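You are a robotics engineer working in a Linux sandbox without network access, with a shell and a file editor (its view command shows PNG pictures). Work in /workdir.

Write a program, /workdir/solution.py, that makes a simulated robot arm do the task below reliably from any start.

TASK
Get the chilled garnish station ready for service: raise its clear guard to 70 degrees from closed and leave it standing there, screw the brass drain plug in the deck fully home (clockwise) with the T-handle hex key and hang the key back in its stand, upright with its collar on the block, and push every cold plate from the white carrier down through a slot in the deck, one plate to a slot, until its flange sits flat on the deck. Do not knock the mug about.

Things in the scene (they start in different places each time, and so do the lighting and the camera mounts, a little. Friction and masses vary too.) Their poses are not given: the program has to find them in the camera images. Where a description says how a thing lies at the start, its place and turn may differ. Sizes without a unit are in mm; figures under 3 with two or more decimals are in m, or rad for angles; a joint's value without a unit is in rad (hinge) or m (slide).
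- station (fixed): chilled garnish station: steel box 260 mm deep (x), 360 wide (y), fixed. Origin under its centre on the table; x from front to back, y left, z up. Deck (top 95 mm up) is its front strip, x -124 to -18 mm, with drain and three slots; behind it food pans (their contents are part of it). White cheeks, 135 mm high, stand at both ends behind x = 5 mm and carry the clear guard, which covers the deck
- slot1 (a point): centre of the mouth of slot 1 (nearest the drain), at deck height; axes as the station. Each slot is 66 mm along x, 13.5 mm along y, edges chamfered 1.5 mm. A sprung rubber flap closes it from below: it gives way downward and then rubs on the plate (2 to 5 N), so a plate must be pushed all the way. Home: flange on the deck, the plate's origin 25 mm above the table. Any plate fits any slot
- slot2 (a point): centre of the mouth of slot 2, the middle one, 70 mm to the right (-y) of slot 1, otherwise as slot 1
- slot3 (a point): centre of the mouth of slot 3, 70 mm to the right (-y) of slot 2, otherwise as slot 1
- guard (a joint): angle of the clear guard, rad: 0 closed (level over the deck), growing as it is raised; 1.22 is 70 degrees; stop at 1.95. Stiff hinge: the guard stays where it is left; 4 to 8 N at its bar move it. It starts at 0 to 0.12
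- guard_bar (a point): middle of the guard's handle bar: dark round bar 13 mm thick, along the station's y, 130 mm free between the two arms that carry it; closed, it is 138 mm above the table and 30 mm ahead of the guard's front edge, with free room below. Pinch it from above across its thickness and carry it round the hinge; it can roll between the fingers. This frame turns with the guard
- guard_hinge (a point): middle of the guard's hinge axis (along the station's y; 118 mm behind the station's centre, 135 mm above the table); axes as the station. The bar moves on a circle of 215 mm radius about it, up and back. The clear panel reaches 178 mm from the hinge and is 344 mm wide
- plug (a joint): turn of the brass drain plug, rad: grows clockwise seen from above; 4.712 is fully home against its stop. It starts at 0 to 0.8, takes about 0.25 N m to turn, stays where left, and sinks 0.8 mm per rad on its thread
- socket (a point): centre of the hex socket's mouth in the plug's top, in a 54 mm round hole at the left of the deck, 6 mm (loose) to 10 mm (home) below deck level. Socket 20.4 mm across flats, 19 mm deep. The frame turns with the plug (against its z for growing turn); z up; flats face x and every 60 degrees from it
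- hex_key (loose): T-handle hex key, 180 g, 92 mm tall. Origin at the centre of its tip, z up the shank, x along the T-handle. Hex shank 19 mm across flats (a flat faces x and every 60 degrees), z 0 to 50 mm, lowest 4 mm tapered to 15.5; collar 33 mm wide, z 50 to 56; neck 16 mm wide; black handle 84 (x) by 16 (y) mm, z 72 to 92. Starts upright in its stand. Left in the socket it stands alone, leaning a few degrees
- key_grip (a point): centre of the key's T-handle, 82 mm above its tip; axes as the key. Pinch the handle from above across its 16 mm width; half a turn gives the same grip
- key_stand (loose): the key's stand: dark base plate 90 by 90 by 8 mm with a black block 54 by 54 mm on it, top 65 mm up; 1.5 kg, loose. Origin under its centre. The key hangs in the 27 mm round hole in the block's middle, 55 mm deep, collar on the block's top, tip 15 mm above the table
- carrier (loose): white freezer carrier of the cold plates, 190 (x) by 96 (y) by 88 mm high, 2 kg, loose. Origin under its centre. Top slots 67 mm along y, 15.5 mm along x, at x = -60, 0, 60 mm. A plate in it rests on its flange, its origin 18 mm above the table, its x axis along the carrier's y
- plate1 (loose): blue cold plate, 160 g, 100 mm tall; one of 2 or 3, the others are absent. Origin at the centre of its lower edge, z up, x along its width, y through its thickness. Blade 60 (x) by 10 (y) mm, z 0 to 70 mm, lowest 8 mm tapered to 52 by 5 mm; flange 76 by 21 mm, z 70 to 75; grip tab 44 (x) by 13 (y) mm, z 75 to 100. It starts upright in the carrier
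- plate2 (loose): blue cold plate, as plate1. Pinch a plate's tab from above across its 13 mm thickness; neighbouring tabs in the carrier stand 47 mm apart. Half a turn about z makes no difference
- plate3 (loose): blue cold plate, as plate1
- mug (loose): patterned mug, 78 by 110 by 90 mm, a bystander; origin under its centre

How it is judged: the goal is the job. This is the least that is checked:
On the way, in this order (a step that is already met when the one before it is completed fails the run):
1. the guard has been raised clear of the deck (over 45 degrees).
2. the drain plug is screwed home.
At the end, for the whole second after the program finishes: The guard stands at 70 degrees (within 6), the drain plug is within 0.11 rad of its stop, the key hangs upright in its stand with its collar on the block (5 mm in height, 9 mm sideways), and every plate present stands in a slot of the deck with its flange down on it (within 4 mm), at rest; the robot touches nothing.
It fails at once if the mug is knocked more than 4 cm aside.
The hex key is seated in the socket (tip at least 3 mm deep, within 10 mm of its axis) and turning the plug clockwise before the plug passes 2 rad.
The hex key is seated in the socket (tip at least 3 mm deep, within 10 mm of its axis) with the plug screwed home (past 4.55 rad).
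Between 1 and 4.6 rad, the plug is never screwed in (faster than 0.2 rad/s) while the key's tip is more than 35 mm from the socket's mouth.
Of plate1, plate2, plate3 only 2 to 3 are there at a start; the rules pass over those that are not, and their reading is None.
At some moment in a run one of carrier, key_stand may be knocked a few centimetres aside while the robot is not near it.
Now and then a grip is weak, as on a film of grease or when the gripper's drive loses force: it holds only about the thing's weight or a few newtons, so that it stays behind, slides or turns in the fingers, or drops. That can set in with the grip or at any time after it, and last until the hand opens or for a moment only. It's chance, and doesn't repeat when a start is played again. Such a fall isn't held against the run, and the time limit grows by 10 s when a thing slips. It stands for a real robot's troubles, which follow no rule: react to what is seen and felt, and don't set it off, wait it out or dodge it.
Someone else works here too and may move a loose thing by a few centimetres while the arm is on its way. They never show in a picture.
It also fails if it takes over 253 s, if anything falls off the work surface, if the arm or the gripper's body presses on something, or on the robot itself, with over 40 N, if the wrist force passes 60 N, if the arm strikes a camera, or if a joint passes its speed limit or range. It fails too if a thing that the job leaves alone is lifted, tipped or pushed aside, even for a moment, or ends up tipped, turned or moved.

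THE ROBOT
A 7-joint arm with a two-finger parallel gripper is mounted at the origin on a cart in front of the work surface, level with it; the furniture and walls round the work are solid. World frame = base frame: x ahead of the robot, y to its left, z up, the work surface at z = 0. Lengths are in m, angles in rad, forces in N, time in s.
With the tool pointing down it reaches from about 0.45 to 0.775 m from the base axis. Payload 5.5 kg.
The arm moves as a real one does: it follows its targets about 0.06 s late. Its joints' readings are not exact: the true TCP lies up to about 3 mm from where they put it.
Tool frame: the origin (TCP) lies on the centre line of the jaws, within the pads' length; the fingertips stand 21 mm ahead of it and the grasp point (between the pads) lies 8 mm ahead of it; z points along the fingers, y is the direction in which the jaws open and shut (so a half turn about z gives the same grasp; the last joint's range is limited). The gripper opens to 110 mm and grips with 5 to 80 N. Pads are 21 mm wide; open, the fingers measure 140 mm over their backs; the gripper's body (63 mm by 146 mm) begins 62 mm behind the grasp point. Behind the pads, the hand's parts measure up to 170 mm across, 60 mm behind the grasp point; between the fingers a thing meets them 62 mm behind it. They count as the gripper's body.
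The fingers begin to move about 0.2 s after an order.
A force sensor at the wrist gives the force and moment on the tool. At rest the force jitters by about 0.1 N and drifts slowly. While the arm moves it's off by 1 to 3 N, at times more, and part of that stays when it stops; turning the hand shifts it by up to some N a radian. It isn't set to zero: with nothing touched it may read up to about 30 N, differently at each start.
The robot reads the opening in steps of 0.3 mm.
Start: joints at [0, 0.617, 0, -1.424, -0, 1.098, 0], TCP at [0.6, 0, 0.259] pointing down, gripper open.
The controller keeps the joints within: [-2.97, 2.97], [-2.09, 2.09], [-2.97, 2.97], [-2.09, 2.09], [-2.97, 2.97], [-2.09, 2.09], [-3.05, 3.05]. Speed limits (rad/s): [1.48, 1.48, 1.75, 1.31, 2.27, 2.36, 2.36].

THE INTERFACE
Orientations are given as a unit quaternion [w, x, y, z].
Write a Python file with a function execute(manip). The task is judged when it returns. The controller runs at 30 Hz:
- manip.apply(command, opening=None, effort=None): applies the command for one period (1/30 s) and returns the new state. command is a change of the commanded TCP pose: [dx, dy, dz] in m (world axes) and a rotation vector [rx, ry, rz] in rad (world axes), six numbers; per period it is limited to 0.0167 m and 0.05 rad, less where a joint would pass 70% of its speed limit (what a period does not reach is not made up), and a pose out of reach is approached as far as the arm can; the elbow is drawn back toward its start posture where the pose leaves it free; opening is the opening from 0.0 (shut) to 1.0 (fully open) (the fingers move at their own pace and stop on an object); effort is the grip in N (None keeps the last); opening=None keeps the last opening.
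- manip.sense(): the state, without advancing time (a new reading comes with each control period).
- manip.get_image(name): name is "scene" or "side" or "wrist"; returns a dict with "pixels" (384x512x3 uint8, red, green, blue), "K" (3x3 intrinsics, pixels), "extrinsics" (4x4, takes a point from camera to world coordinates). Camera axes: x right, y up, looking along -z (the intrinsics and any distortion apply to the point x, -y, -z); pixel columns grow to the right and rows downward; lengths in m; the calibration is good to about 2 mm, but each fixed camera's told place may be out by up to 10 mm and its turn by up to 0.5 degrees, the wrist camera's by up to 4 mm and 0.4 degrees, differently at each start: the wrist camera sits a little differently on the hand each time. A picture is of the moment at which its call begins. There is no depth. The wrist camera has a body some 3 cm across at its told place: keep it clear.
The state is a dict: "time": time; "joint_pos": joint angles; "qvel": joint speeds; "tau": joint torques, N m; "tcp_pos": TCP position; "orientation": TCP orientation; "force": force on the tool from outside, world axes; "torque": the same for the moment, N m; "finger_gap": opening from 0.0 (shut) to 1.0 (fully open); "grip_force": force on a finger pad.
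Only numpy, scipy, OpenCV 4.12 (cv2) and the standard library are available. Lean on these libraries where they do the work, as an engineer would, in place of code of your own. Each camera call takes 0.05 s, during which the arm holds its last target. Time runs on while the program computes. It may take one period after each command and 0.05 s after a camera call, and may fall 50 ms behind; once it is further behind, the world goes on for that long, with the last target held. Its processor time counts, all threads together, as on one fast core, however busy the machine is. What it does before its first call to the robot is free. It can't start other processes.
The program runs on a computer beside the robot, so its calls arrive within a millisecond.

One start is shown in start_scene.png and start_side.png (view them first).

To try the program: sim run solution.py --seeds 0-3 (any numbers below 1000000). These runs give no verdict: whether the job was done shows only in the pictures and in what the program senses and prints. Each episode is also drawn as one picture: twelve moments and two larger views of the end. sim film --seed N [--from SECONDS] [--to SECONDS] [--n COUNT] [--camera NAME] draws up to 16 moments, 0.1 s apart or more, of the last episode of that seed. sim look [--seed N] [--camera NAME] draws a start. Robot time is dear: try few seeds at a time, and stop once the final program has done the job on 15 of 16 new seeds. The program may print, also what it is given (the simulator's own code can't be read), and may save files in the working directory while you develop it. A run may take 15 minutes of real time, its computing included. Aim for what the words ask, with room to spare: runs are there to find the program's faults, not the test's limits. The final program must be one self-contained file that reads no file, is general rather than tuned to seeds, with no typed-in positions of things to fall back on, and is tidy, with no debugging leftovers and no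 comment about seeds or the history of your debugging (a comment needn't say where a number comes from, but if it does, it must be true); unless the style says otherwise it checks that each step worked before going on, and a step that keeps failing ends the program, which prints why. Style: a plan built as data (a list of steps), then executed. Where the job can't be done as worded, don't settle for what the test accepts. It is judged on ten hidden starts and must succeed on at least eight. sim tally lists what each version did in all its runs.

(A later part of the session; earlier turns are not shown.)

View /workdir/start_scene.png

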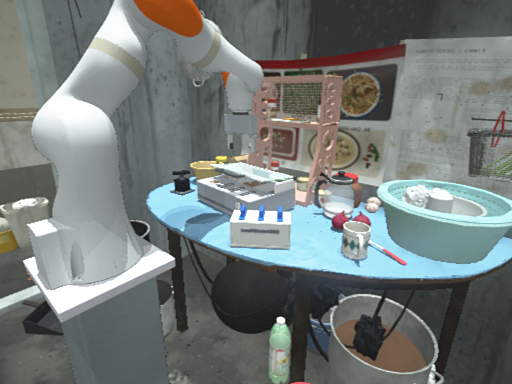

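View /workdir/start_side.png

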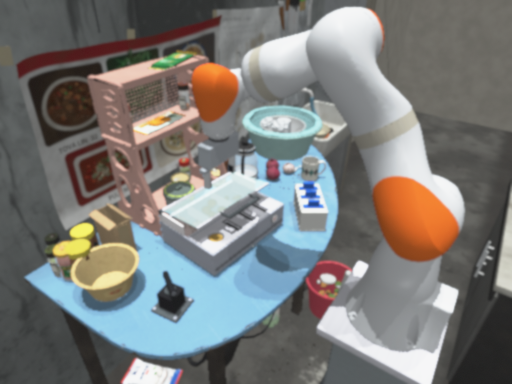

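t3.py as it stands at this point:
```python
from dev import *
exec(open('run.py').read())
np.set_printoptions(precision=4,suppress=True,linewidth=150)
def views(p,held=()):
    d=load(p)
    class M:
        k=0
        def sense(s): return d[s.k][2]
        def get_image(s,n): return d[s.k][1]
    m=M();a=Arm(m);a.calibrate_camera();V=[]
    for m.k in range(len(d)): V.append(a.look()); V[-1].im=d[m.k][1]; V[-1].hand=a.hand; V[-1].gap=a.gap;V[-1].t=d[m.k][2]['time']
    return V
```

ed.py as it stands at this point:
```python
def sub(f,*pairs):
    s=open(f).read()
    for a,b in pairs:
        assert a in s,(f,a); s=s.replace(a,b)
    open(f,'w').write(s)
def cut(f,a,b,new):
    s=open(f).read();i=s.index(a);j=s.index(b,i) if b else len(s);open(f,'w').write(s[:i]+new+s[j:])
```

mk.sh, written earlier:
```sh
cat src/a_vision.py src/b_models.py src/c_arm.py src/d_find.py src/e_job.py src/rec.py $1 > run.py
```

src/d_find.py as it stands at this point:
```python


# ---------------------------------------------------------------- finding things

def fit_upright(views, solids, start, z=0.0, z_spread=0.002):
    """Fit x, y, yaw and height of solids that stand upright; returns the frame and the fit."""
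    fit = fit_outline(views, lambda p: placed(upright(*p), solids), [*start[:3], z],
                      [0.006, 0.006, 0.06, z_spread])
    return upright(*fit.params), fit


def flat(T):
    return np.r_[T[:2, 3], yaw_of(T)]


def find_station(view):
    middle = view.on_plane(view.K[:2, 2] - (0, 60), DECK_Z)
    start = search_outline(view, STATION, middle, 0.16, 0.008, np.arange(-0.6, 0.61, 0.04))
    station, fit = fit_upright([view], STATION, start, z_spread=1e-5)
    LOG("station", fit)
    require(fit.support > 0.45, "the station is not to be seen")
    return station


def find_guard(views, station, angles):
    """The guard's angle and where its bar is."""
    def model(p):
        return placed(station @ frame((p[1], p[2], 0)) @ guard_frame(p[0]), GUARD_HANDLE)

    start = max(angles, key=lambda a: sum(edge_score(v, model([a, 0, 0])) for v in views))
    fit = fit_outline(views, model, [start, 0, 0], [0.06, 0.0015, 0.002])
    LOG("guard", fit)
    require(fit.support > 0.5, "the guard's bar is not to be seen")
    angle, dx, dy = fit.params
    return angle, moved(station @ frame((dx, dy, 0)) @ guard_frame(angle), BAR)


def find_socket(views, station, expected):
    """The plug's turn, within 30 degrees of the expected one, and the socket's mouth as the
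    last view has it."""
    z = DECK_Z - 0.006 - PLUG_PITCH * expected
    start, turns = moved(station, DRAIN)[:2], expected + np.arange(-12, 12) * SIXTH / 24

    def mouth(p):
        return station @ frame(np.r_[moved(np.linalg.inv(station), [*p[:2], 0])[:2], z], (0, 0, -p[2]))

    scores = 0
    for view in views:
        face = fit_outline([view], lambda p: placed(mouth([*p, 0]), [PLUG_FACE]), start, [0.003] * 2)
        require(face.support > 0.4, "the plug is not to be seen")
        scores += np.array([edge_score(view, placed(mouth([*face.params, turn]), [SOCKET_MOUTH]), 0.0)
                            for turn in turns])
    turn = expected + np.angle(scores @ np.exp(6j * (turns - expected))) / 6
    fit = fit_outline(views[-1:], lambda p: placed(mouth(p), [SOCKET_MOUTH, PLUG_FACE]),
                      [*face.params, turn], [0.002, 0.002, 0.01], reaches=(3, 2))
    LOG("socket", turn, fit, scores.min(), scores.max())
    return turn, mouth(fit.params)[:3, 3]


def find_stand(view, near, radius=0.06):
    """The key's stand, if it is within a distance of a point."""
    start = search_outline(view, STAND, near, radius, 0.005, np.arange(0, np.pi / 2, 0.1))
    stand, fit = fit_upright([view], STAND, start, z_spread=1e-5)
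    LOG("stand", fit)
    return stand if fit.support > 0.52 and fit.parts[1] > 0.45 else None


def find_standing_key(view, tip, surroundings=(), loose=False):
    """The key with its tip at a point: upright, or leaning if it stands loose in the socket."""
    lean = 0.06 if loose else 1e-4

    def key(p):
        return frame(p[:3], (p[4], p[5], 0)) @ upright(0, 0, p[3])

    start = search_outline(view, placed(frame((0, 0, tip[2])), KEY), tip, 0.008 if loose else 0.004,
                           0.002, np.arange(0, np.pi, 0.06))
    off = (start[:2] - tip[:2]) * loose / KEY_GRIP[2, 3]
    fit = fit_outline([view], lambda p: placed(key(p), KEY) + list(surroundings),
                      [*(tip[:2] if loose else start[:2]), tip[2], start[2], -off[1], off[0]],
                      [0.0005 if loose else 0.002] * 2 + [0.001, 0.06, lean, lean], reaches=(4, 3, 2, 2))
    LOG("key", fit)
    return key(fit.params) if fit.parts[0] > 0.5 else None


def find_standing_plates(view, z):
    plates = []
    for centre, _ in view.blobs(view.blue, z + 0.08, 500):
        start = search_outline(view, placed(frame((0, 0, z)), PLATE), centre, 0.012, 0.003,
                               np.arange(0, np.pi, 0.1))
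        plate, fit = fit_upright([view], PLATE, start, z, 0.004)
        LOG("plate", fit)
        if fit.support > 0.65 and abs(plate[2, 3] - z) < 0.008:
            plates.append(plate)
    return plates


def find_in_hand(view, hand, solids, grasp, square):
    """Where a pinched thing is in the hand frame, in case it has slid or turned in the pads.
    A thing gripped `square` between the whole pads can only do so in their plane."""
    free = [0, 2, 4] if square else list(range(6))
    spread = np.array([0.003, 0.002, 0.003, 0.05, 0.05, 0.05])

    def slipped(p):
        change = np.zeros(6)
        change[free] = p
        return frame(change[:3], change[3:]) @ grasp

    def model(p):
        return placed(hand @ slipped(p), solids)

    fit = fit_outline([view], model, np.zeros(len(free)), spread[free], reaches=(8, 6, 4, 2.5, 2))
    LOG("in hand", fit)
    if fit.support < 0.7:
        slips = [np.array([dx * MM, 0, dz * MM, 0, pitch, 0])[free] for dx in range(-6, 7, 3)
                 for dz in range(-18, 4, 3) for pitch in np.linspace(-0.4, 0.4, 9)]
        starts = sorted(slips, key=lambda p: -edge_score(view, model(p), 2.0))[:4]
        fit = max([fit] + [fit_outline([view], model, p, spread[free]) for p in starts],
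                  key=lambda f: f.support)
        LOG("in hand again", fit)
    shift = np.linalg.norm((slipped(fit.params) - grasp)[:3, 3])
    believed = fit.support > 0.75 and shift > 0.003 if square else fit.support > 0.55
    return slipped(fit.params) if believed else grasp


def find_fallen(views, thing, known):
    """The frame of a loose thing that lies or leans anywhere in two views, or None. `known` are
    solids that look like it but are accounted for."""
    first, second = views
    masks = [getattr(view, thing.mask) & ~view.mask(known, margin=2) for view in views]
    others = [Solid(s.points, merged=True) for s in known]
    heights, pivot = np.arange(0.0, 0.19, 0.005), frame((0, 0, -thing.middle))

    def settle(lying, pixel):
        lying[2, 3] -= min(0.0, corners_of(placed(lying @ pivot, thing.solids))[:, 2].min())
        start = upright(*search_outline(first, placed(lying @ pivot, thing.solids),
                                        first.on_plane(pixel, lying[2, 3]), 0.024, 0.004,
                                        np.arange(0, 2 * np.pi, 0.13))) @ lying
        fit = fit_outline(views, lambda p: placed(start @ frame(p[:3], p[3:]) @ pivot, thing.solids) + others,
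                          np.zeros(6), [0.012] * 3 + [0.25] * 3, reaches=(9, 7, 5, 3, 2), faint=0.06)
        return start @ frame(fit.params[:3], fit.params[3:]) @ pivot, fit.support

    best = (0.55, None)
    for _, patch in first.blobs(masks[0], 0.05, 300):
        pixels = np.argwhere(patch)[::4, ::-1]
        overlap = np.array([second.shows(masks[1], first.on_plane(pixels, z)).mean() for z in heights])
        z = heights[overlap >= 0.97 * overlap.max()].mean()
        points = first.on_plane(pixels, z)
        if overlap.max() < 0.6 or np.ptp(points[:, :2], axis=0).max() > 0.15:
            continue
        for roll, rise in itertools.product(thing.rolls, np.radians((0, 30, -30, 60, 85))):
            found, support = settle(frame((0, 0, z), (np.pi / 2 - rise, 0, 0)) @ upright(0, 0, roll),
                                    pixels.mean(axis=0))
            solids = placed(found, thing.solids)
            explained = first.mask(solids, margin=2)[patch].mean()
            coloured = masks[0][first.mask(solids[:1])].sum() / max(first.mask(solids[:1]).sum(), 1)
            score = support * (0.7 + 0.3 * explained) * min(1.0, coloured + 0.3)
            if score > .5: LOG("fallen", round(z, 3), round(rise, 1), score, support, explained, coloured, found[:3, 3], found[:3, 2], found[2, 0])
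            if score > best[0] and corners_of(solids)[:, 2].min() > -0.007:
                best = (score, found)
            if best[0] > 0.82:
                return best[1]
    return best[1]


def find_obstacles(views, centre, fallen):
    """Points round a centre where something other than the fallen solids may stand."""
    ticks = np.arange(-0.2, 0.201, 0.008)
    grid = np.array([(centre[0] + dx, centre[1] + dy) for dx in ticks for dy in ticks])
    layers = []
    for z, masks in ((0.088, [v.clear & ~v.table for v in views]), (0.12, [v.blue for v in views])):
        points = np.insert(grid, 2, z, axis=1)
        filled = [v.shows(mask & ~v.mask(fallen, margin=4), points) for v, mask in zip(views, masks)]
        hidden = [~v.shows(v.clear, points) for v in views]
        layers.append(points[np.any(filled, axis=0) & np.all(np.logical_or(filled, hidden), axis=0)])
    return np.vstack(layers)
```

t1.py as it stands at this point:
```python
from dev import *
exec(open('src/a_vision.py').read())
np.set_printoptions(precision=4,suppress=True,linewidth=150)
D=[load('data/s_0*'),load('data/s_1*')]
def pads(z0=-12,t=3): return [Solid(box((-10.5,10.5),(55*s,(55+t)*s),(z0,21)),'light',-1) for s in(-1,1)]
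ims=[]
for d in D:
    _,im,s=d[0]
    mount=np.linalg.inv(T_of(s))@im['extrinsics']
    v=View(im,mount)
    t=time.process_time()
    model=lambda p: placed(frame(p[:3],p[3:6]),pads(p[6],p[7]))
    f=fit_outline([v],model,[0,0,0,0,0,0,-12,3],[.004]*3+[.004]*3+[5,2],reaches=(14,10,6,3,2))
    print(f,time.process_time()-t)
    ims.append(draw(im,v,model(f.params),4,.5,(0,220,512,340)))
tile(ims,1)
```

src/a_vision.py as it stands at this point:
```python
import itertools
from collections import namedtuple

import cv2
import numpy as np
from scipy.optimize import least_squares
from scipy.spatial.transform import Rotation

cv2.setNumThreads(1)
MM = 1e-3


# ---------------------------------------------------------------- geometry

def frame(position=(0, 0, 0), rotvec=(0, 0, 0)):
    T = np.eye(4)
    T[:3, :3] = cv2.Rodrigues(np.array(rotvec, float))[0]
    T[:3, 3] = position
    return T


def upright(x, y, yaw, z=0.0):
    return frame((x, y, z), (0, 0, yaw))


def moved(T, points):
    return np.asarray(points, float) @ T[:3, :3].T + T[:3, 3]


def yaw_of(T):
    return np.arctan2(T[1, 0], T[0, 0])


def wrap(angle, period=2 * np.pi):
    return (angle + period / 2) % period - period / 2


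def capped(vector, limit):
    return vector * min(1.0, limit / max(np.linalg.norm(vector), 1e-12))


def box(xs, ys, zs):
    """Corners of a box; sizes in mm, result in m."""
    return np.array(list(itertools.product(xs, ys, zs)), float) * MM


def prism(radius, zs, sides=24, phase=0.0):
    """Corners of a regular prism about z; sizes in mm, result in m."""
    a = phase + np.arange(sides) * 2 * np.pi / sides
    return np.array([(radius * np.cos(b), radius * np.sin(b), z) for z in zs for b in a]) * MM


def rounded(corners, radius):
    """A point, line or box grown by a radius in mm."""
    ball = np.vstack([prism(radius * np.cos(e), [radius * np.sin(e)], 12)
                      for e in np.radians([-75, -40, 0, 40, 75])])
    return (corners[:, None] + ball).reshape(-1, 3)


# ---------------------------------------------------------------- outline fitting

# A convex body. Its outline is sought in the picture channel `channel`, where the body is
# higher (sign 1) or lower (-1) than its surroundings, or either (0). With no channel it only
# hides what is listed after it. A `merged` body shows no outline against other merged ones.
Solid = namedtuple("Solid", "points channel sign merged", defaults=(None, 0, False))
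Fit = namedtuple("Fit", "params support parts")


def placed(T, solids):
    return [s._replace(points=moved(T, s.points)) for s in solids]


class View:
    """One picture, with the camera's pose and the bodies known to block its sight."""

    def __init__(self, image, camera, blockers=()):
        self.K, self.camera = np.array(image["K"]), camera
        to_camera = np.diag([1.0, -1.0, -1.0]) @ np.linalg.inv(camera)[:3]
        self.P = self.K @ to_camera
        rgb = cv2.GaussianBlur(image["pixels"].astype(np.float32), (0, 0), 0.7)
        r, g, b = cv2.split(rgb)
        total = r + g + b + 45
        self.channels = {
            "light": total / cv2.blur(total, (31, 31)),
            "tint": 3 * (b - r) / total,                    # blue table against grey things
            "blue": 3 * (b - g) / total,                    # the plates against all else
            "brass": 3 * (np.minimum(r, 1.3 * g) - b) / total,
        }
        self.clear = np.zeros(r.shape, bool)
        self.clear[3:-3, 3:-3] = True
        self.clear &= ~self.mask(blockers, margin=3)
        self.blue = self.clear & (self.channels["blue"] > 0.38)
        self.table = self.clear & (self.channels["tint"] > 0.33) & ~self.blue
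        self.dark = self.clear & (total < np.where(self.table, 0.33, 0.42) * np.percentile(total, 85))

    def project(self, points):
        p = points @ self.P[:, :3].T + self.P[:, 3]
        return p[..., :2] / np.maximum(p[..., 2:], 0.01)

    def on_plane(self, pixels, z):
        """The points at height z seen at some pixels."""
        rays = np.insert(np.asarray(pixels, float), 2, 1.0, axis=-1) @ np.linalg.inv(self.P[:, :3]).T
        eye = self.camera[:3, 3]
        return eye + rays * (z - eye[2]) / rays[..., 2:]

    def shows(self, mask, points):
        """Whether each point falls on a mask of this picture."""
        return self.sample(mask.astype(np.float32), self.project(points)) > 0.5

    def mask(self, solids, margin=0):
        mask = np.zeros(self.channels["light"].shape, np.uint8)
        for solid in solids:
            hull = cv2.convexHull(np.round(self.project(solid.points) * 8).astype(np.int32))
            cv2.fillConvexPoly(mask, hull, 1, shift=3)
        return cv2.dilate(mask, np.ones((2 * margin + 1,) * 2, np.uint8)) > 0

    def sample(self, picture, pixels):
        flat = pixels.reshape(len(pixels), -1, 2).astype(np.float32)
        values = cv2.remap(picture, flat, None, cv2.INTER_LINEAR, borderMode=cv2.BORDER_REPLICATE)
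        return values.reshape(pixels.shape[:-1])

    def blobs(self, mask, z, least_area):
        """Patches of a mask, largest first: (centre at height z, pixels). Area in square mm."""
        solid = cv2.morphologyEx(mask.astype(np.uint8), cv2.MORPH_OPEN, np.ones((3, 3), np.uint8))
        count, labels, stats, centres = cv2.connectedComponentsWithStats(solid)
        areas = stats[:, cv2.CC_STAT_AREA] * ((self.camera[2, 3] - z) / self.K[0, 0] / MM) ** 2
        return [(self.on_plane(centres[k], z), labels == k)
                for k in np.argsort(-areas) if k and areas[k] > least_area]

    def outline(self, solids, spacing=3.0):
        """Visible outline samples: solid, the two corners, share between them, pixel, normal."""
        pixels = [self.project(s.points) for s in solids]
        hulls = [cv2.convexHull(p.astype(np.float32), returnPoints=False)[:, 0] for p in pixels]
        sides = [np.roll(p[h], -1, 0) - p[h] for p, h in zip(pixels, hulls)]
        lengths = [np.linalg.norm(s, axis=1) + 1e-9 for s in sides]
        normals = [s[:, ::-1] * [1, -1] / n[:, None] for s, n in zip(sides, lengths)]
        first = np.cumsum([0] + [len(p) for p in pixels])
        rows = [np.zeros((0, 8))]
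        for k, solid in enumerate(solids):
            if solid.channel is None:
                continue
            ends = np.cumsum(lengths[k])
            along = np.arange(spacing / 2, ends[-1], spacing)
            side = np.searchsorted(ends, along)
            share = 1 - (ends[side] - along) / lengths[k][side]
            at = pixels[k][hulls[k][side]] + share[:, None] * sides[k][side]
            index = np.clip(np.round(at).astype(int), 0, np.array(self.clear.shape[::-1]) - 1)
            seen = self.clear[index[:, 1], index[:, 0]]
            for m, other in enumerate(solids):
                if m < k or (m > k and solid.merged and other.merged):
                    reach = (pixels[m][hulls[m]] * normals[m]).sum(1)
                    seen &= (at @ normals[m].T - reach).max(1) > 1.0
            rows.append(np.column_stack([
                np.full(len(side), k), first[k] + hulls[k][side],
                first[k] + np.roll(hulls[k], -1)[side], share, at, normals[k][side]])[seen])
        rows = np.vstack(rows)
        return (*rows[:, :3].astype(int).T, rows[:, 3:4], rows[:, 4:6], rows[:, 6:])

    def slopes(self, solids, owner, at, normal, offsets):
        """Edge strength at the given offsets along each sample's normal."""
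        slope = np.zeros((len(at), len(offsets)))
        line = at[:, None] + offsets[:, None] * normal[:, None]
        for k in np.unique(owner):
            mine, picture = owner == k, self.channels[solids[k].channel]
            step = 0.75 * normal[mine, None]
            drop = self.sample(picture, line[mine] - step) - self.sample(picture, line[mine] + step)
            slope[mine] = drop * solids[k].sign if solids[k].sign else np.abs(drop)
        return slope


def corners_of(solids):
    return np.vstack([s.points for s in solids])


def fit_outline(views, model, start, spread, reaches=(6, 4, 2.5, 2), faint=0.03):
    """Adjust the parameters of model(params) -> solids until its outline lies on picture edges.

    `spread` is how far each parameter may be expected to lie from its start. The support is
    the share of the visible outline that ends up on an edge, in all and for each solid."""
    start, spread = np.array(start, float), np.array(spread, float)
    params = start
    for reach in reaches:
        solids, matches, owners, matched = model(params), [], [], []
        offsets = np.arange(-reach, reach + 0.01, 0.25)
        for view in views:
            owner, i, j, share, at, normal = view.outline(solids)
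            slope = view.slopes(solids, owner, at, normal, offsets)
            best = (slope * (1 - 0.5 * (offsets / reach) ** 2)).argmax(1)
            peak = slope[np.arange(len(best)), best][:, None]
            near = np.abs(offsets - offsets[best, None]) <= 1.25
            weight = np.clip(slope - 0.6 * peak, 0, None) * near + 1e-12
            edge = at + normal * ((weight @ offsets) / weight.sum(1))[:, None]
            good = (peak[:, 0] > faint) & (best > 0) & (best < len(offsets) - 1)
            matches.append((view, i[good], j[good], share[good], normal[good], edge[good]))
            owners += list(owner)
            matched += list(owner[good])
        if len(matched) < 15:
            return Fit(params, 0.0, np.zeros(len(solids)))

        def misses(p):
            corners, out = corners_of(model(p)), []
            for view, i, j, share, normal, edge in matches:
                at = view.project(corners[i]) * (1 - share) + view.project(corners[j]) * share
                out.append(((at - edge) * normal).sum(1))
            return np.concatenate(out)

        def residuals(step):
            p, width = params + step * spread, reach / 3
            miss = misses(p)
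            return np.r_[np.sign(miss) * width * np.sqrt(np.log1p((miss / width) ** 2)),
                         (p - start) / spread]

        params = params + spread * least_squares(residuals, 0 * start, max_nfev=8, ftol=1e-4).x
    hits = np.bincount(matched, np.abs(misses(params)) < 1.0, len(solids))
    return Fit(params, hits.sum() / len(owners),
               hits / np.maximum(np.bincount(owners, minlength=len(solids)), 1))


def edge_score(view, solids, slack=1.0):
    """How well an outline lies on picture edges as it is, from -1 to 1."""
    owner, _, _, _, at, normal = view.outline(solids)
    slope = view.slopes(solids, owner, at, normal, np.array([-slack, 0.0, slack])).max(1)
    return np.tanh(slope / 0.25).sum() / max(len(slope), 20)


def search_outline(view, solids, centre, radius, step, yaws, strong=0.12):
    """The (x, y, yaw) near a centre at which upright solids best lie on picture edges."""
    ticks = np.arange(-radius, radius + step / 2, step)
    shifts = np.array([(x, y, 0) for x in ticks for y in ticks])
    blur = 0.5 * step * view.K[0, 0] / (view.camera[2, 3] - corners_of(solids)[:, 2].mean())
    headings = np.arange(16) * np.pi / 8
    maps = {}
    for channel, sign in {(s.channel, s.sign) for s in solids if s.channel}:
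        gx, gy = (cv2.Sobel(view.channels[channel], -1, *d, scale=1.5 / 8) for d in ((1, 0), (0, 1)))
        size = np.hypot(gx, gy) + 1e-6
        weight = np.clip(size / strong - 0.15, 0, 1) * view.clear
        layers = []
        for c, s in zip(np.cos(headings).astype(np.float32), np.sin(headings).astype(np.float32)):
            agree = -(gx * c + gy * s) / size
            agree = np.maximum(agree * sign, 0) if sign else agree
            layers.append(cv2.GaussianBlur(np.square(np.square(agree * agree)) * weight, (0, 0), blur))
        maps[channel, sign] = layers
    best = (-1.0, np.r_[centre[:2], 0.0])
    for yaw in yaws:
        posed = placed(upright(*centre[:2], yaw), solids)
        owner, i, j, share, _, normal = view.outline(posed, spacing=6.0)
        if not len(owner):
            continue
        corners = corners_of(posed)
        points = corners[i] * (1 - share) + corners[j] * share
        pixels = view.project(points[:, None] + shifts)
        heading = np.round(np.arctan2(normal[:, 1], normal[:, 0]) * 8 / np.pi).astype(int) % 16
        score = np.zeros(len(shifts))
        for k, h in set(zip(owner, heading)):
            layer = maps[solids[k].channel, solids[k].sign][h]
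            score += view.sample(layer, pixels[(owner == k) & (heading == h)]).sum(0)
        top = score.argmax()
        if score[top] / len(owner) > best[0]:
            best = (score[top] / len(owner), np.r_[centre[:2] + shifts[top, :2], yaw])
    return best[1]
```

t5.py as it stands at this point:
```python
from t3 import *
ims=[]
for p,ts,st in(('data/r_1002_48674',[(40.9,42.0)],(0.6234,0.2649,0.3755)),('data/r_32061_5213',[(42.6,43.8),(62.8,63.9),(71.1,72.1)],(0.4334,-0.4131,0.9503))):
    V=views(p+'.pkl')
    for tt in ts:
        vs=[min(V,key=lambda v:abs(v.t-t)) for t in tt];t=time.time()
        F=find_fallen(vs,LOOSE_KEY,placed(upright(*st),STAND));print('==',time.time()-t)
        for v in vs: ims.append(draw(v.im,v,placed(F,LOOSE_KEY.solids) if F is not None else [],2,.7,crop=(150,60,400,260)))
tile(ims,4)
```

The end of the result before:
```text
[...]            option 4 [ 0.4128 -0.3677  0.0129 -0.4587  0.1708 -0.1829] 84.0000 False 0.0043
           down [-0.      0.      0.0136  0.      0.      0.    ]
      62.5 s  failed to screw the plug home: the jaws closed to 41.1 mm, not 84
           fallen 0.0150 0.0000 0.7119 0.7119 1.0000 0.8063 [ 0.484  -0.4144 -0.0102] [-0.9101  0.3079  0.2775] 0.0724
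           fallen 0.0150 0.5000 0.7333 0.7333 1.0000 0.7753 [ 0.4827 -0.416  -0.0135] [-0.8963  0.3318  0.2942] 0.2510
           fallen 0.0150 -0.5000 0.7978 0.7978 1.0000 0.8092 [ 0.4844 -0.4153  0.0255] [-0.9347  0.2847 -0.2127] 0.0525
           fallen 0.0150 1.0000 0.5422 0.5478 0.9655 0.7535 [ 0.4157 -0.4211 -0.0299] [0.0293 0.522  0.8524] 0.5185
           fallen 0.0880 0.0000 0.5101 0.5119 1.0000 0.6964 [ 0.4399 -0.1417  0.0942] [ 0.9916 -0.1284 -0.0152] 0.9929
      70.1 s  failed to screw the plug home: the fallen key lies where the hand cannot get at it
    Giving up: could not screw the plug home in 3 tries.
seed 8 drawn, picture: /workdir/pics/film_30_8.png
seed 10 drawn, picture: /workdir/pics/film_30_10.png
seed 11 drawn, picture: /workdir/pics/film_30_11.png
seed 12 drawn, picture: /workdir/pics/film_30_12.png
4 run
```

```bash
cd /workdir; cat > t6.py <<'E'
from t3 import *
V=[v for v in views('data/r_24072_225.pkl') if v.t>38]
print([v.t for v in V])
tile([draw(v.im,v,[],1,.7) for v in V]+[np.dstack([v.dark,v.table,v.table*0]).astype(np.uint8)*255 for v in V[1:3]],4)
E
python3 t6.py
```

View /workdir/a.png

```text
[39.575, 42.2417, 43.3917, 66.4, 68.9833, 70.1333]
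```

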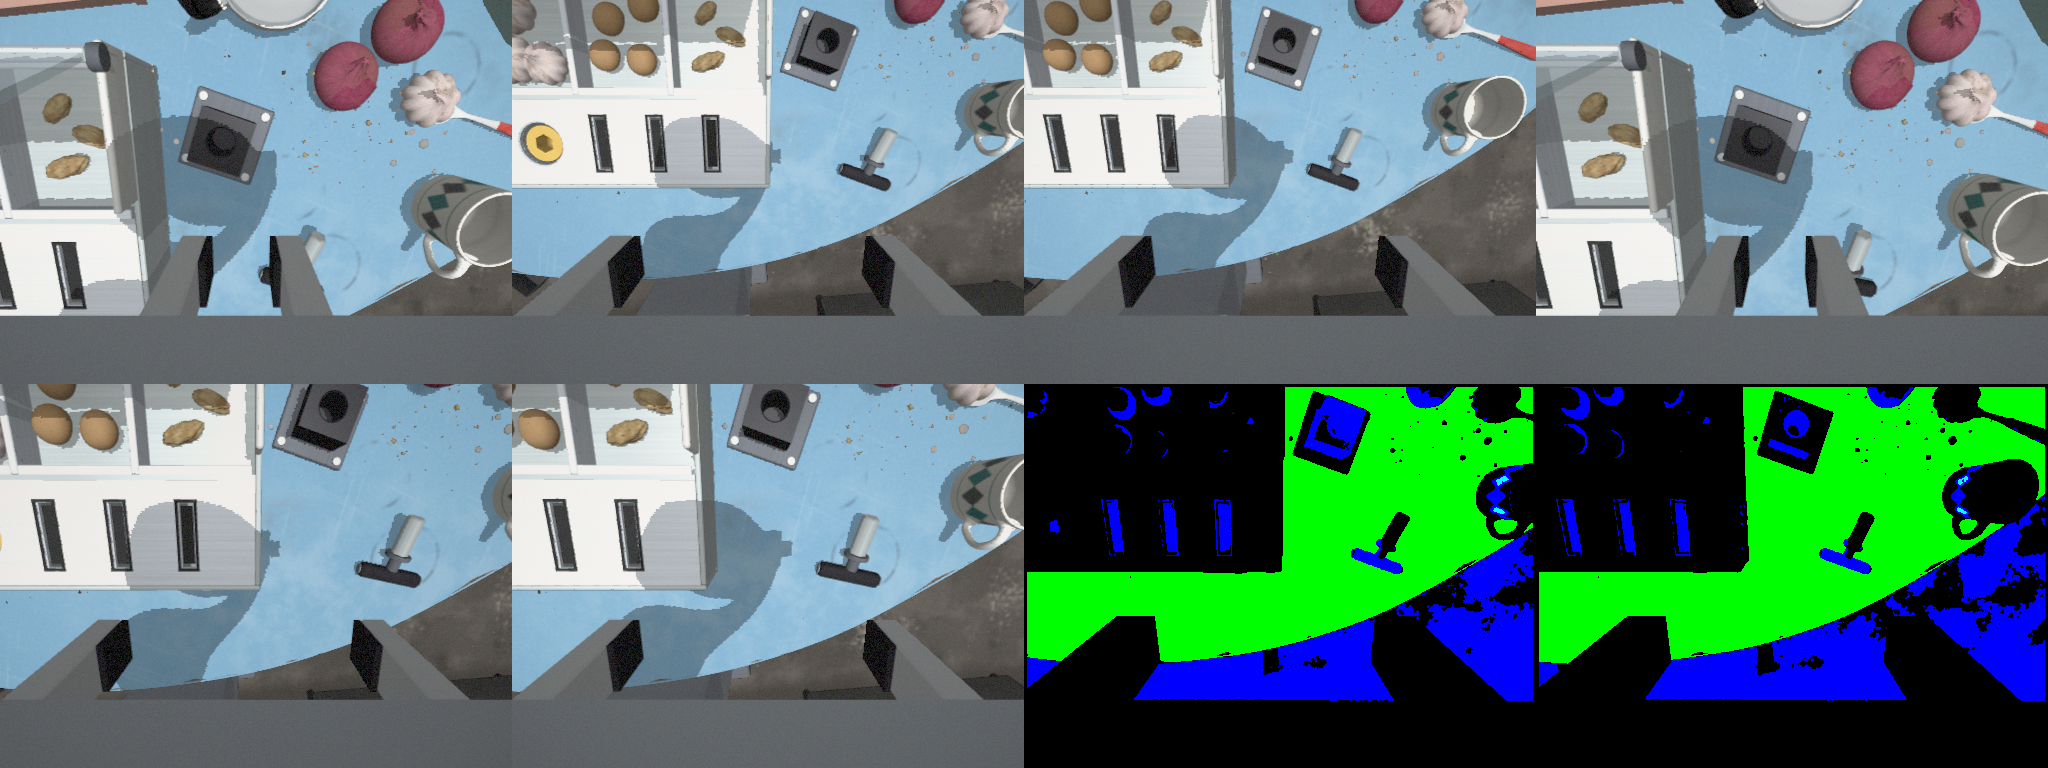

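```bash
cd /workdir; python3 - <<'E'
from ed import *
f='src/d_find.py'
cut(f,'def find_fallen',None,'''def find_fallen(views, thing, known):
    """The frame of a loose thing that lies or leans anywhere in two views, or None. `known` are
    solids that look like it but are accounted for."""
    first, second = views
    masks = [getattr(view, thing.mask) & ~view.mask(known, margin=2) for view in views]
    others = [Solid(s.points, merged=True) for s in known]
    heights, pivot = np.arange(0.0, 0.19, 0.005), frame((0, 0, -thing.middle))

    def settle(solids, lying, pixel):
        lying[2, 3] -= min(0.0, corners_of(placed(lying @ pivot, solids))[:, 2].min())
        start = upright(*search_outline(first, placed(lying @ pivot, solids), first.on_plane(pixel, lying[2, 3]),
                                        0.024, 0.004, np.arange(0, 2 * np.pi, 0.13))) @ lying
        fit = fit_outline(views, lambda p: placed(start @ frame(p[:3], p[3:]) @ pivot, solids) + others,
                          np.zeros(6), [0.012] * 3 + [0.25] * 3, reaches=(9, 7, 5, 3, 2), faint=0.06)
        return start @ frame(fit.params[:3], fit.params[3:]) @ pivot, fit.support

    best = (0.6, None)
    for _, patch in first.blobs(masks[0], 0.05, 300):
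        pixels = np.argwhere(patch)[::4, ::-1]
        overlap = np.array([second.shows(masks[1], first.on_plane(pixels, z)).mean() for z in heights])
        z = heights[overlap >= 0.97 * overlap.max()].mean()
        if overlap.max() < 0.6 or np.ptp(first.on_plane(pixels, z), axis=0).max() > 0.15:
            continue
        solids = thing.solids
        ring = (cv2.dilate(patch.astype(np.uint8), np.ones((31, 31), np.uint8)) > 0) & ~patch
        if thing.mask == "dark" and first.table[ring].mean() > 0.6:     # steel shows best by its tint
            solids = [s._replace(channel="tint", sign=-1) for s in solids]
        for roll, rise in itertools.product(thing.rolls, np.radians((0, -20, 30, 60, 85))):
            lying = frame((0, 0, z), (np.pi / 2 - rise, 0, 0)) @ upright(0, 0, roll)
            found, support = settle(solids, lying, pixels.mean(axis=0))
            shape = placed(found, solids)
            explained = first.mask(shape, margin=2)[patch].mean()
            head = first.mask(shape[:1])
            coloured = masks[0][head].sum() / max(head.sum(), 1)
            score = support * (0.7 + 0.3 * explained) * min(1.0, coloured + 0.4)
            if score > .55: LOG("fallen", round(z, 3), round(rise, 1), score, support, explained, coloured, found[:3, 3], found[:3, 2], found[2, 0])
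            if score > best[0] and corners_of(shape)[:, 2].min() > -0.009:
                best = (score, found)
        if best[0] > 0.78:
            break
    return best[1]


def find_obstacles(views, centre, fallen):
    """Points round a centre where something other than the fallen solids may stand: at about
    deck height whatever is neither table nor floor, and above that the plates' tabs."""
    ticks = np.arange(-0.2, 0.201, 0.008)
    grid = np.array([(centre[0] + dx, centre[1] + dy) for dx in ticks for dy in ticks])
    layers = []
    for z, masks in ((0.088, [v.clear & ~v.table & ~v.floor for v in views]), (0.12, [v.blue for v in views])):
        points = np.insert(grid, 2, z, axis=1)
        filled = [v.shows(mask & ~v.mask(fallen, margin=4), points) for v, mask in zip(views, masks)]
        hidden = [~v.shows(v.clear, points) for v in views]
        layers.append(points[np.any(filled, axis=0) & np.all(np.logical_or(filled, hidden), axis=0)])
    return np.vstack(layers)
''')
sub('src/a_vision.py',('''    def project(self''','''    @property
    def floor(self):
        """Whatever lies outside the table's outline."""
        patches = cv2.morphologyEx(self.table.astype(np.uint8), cv2.MORPH_OPEN, np.ones((7, 7), np.uint8))
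        inside = np.zeros_like(patches)
        if patches.any():
            cv2.fillConvexPoly(inside, cv2.convexHull(cv2.findNonZero(patches)), 1)
        dim = cv2.blur(self.dark.astype(np.float32), (31, 31)) > 0.15
        return (inside == 0) & dim

    def project(self'''),("Whatever lies outside the table's outline.","Whatever is dim and lies outside the table's outline."))
E
sh mk.sh; cat > t5.py <<'E'
from t3 import *
ims=[]
for p,ts,st in(('data/r_1002_48674',[(40.9,42.0)],(0.6234,0.2649,0.3755)),('data/r_24072_225',[(42.2,43.4),(69,70.1)],(0.606,-0.3071,1.1462))):
    V=views(p+'.pkl')
    for tt in ts:
        vs=[min(V,key=lambda v:abs(v.t-t)) for t in tt];t=time.time()
        F=find_fallen(vs,LOOSE_KEY,placed(upright(*st),STAND));print('==',time.time()-t,F[:3,3] if F is not None else None)
        im=draw(vs[0].im,vs[0],placed(F,LOOSE_KEY.solids),1,.7)
        for u in vs[0].project(find_obstacles(vs,F[:3,3],placed(F,LOOSE_KEY.solids))): cv2.circle(im,tuple(u.astype(int)),1,(0,255,0))
        ims.append(im)
tile(ims,3)
E
python3 t5.py | cut -c1-140
```

View /workdir/a.png

```text
       fallen 0.0270 0.0000 0.8510 0.8646 1.0000 0.5843 [0.445  0.2513 0.0051] [-0.8762 -0.2964  0.3801] 0.9249
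       fallen 0.0270 -0.3000 0.8283 0.8283 1.0000 0.6147 [0.4459 0.2513 0.0107] [-0.8976 -0.297   0.3258] 0.9454
       fallen 0.0270 0.5000 0.8601 0.8646 1.0000 0.5948 [0.4449 0.2512 0.0043] [-0.8721 -0.2928  0.392 ] 0.9200
== 12.755382776260376 [0.4449 0.2512 0.0043]
       fallen 0.0120 0.0000 0.7755 0.7755 1.0000 0.8000 [ 0.4824 -0.405   0.0268] [-0.8684  0.4072 -0.2829] 0.0267
       fallen 0.0120 -0.3000 0.7687 0.7687 1.0000 0.8011 [ 0.4823 -0.4049  0.0271] [-0.8668  0.407  -0.2882] 0.0225
       fallen 0.0120 0.5000 0.7400 0.7400 1.0000 0.7872 [ 0.4838 -0.4063  0.0241] [-0.8804  0.4621 -0.1067] -0.1074
       fallen 0.0120 1.5000 0.6081 0.6081 1.0000 0.8383 [ 0.4162 -0.3508 -0.0435] [ 0.0158 -0.1725  0.9849] 0.1469
       fallen 0.0120 0.0000 0.6067 0.6183 0.9372 0.8112 [ 0.4811 -0.4112  0.0079] [-0.8332  0.5366  0.1337] 0.9488
       fallen 0.0120 -0.3000 0.5971 0.5986 0.9915 0.8150 [ 0.4804 -0.4117  0.0065] [-0.8222  0.5469  0.1577] 0.8813
       fallen 0.0120 0.5000 0.6384 0.6400 0.9915 0.8981 [ 0.3858 -0.413  -0.0286] [0.3777 0.6168 0.6905] 0.7171
       fallen 0.0120 1.0000 0.6627 0.6627 1.0000 0.8080 [ 0.4056 -0.4128 -0.0323] [0.1472 0.5991 0.787 ] 0.6150
       fallen 0.0120 1.5000 0.5875 0.5875 1.0000 0.8609 [ 0.4335 -0.3496 -0.0426] [-0.1948 -0.1831  0.9636] 0.2537
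       fallen 0.0950 0.0000 0.6016 0.6016 1.0000 0.6378 [ 0.4396 -0.1428  0.0951] [ 0.9947 -0.102  -0.0147] 0.9676
       fallen 0.0950 -0.3000 0.5565 0.5565 1.0000 0.6375 [ 0.4387 -0.1418  0.0924] [ 0.9948 -0.093  -0.0421] 0.9669
       fallen 0.0950 1.0000 0.5893 0.5960 0.9630 0.6646 [ 0.4481 -0.1333  0.0087] [ 0.5639 -0.11    0.8185] 0.5664
== 29.275726795196533 [ 0.4824 -0.405   0.0268]
       fallen 0.0150 0.0000 0.7486 0.7486 1.0000 0.8301 [ 0.4833 -0.4169  0.0261] [-0.9223  0.2845 -0.2617] 0.0249
       fallen 0.0150 -0.3000 0.7486 0.7486 1.0000 0.8293 [ 0.4833 -0.4164  0.0272] [-0.9203  0.2809 -0.2722] 0.0318
       fallen 0.0150 0.5000 0.7486 0.7486 1.0000 0.8354 [ 0.4836 -0.4168  0.0265] [-0.9225  0.2889 -0.2558] 0.0175
       fallen 0.0150 0.5000 0.6446 0.6549 0.9477 0.8417 [ 0.4085 -0.4419 -0.0381] [0.0473 0.6856 0.7264] 0.6861
== 10.633309602737427 [ 0.4833 -0.4169  0.0261]
```

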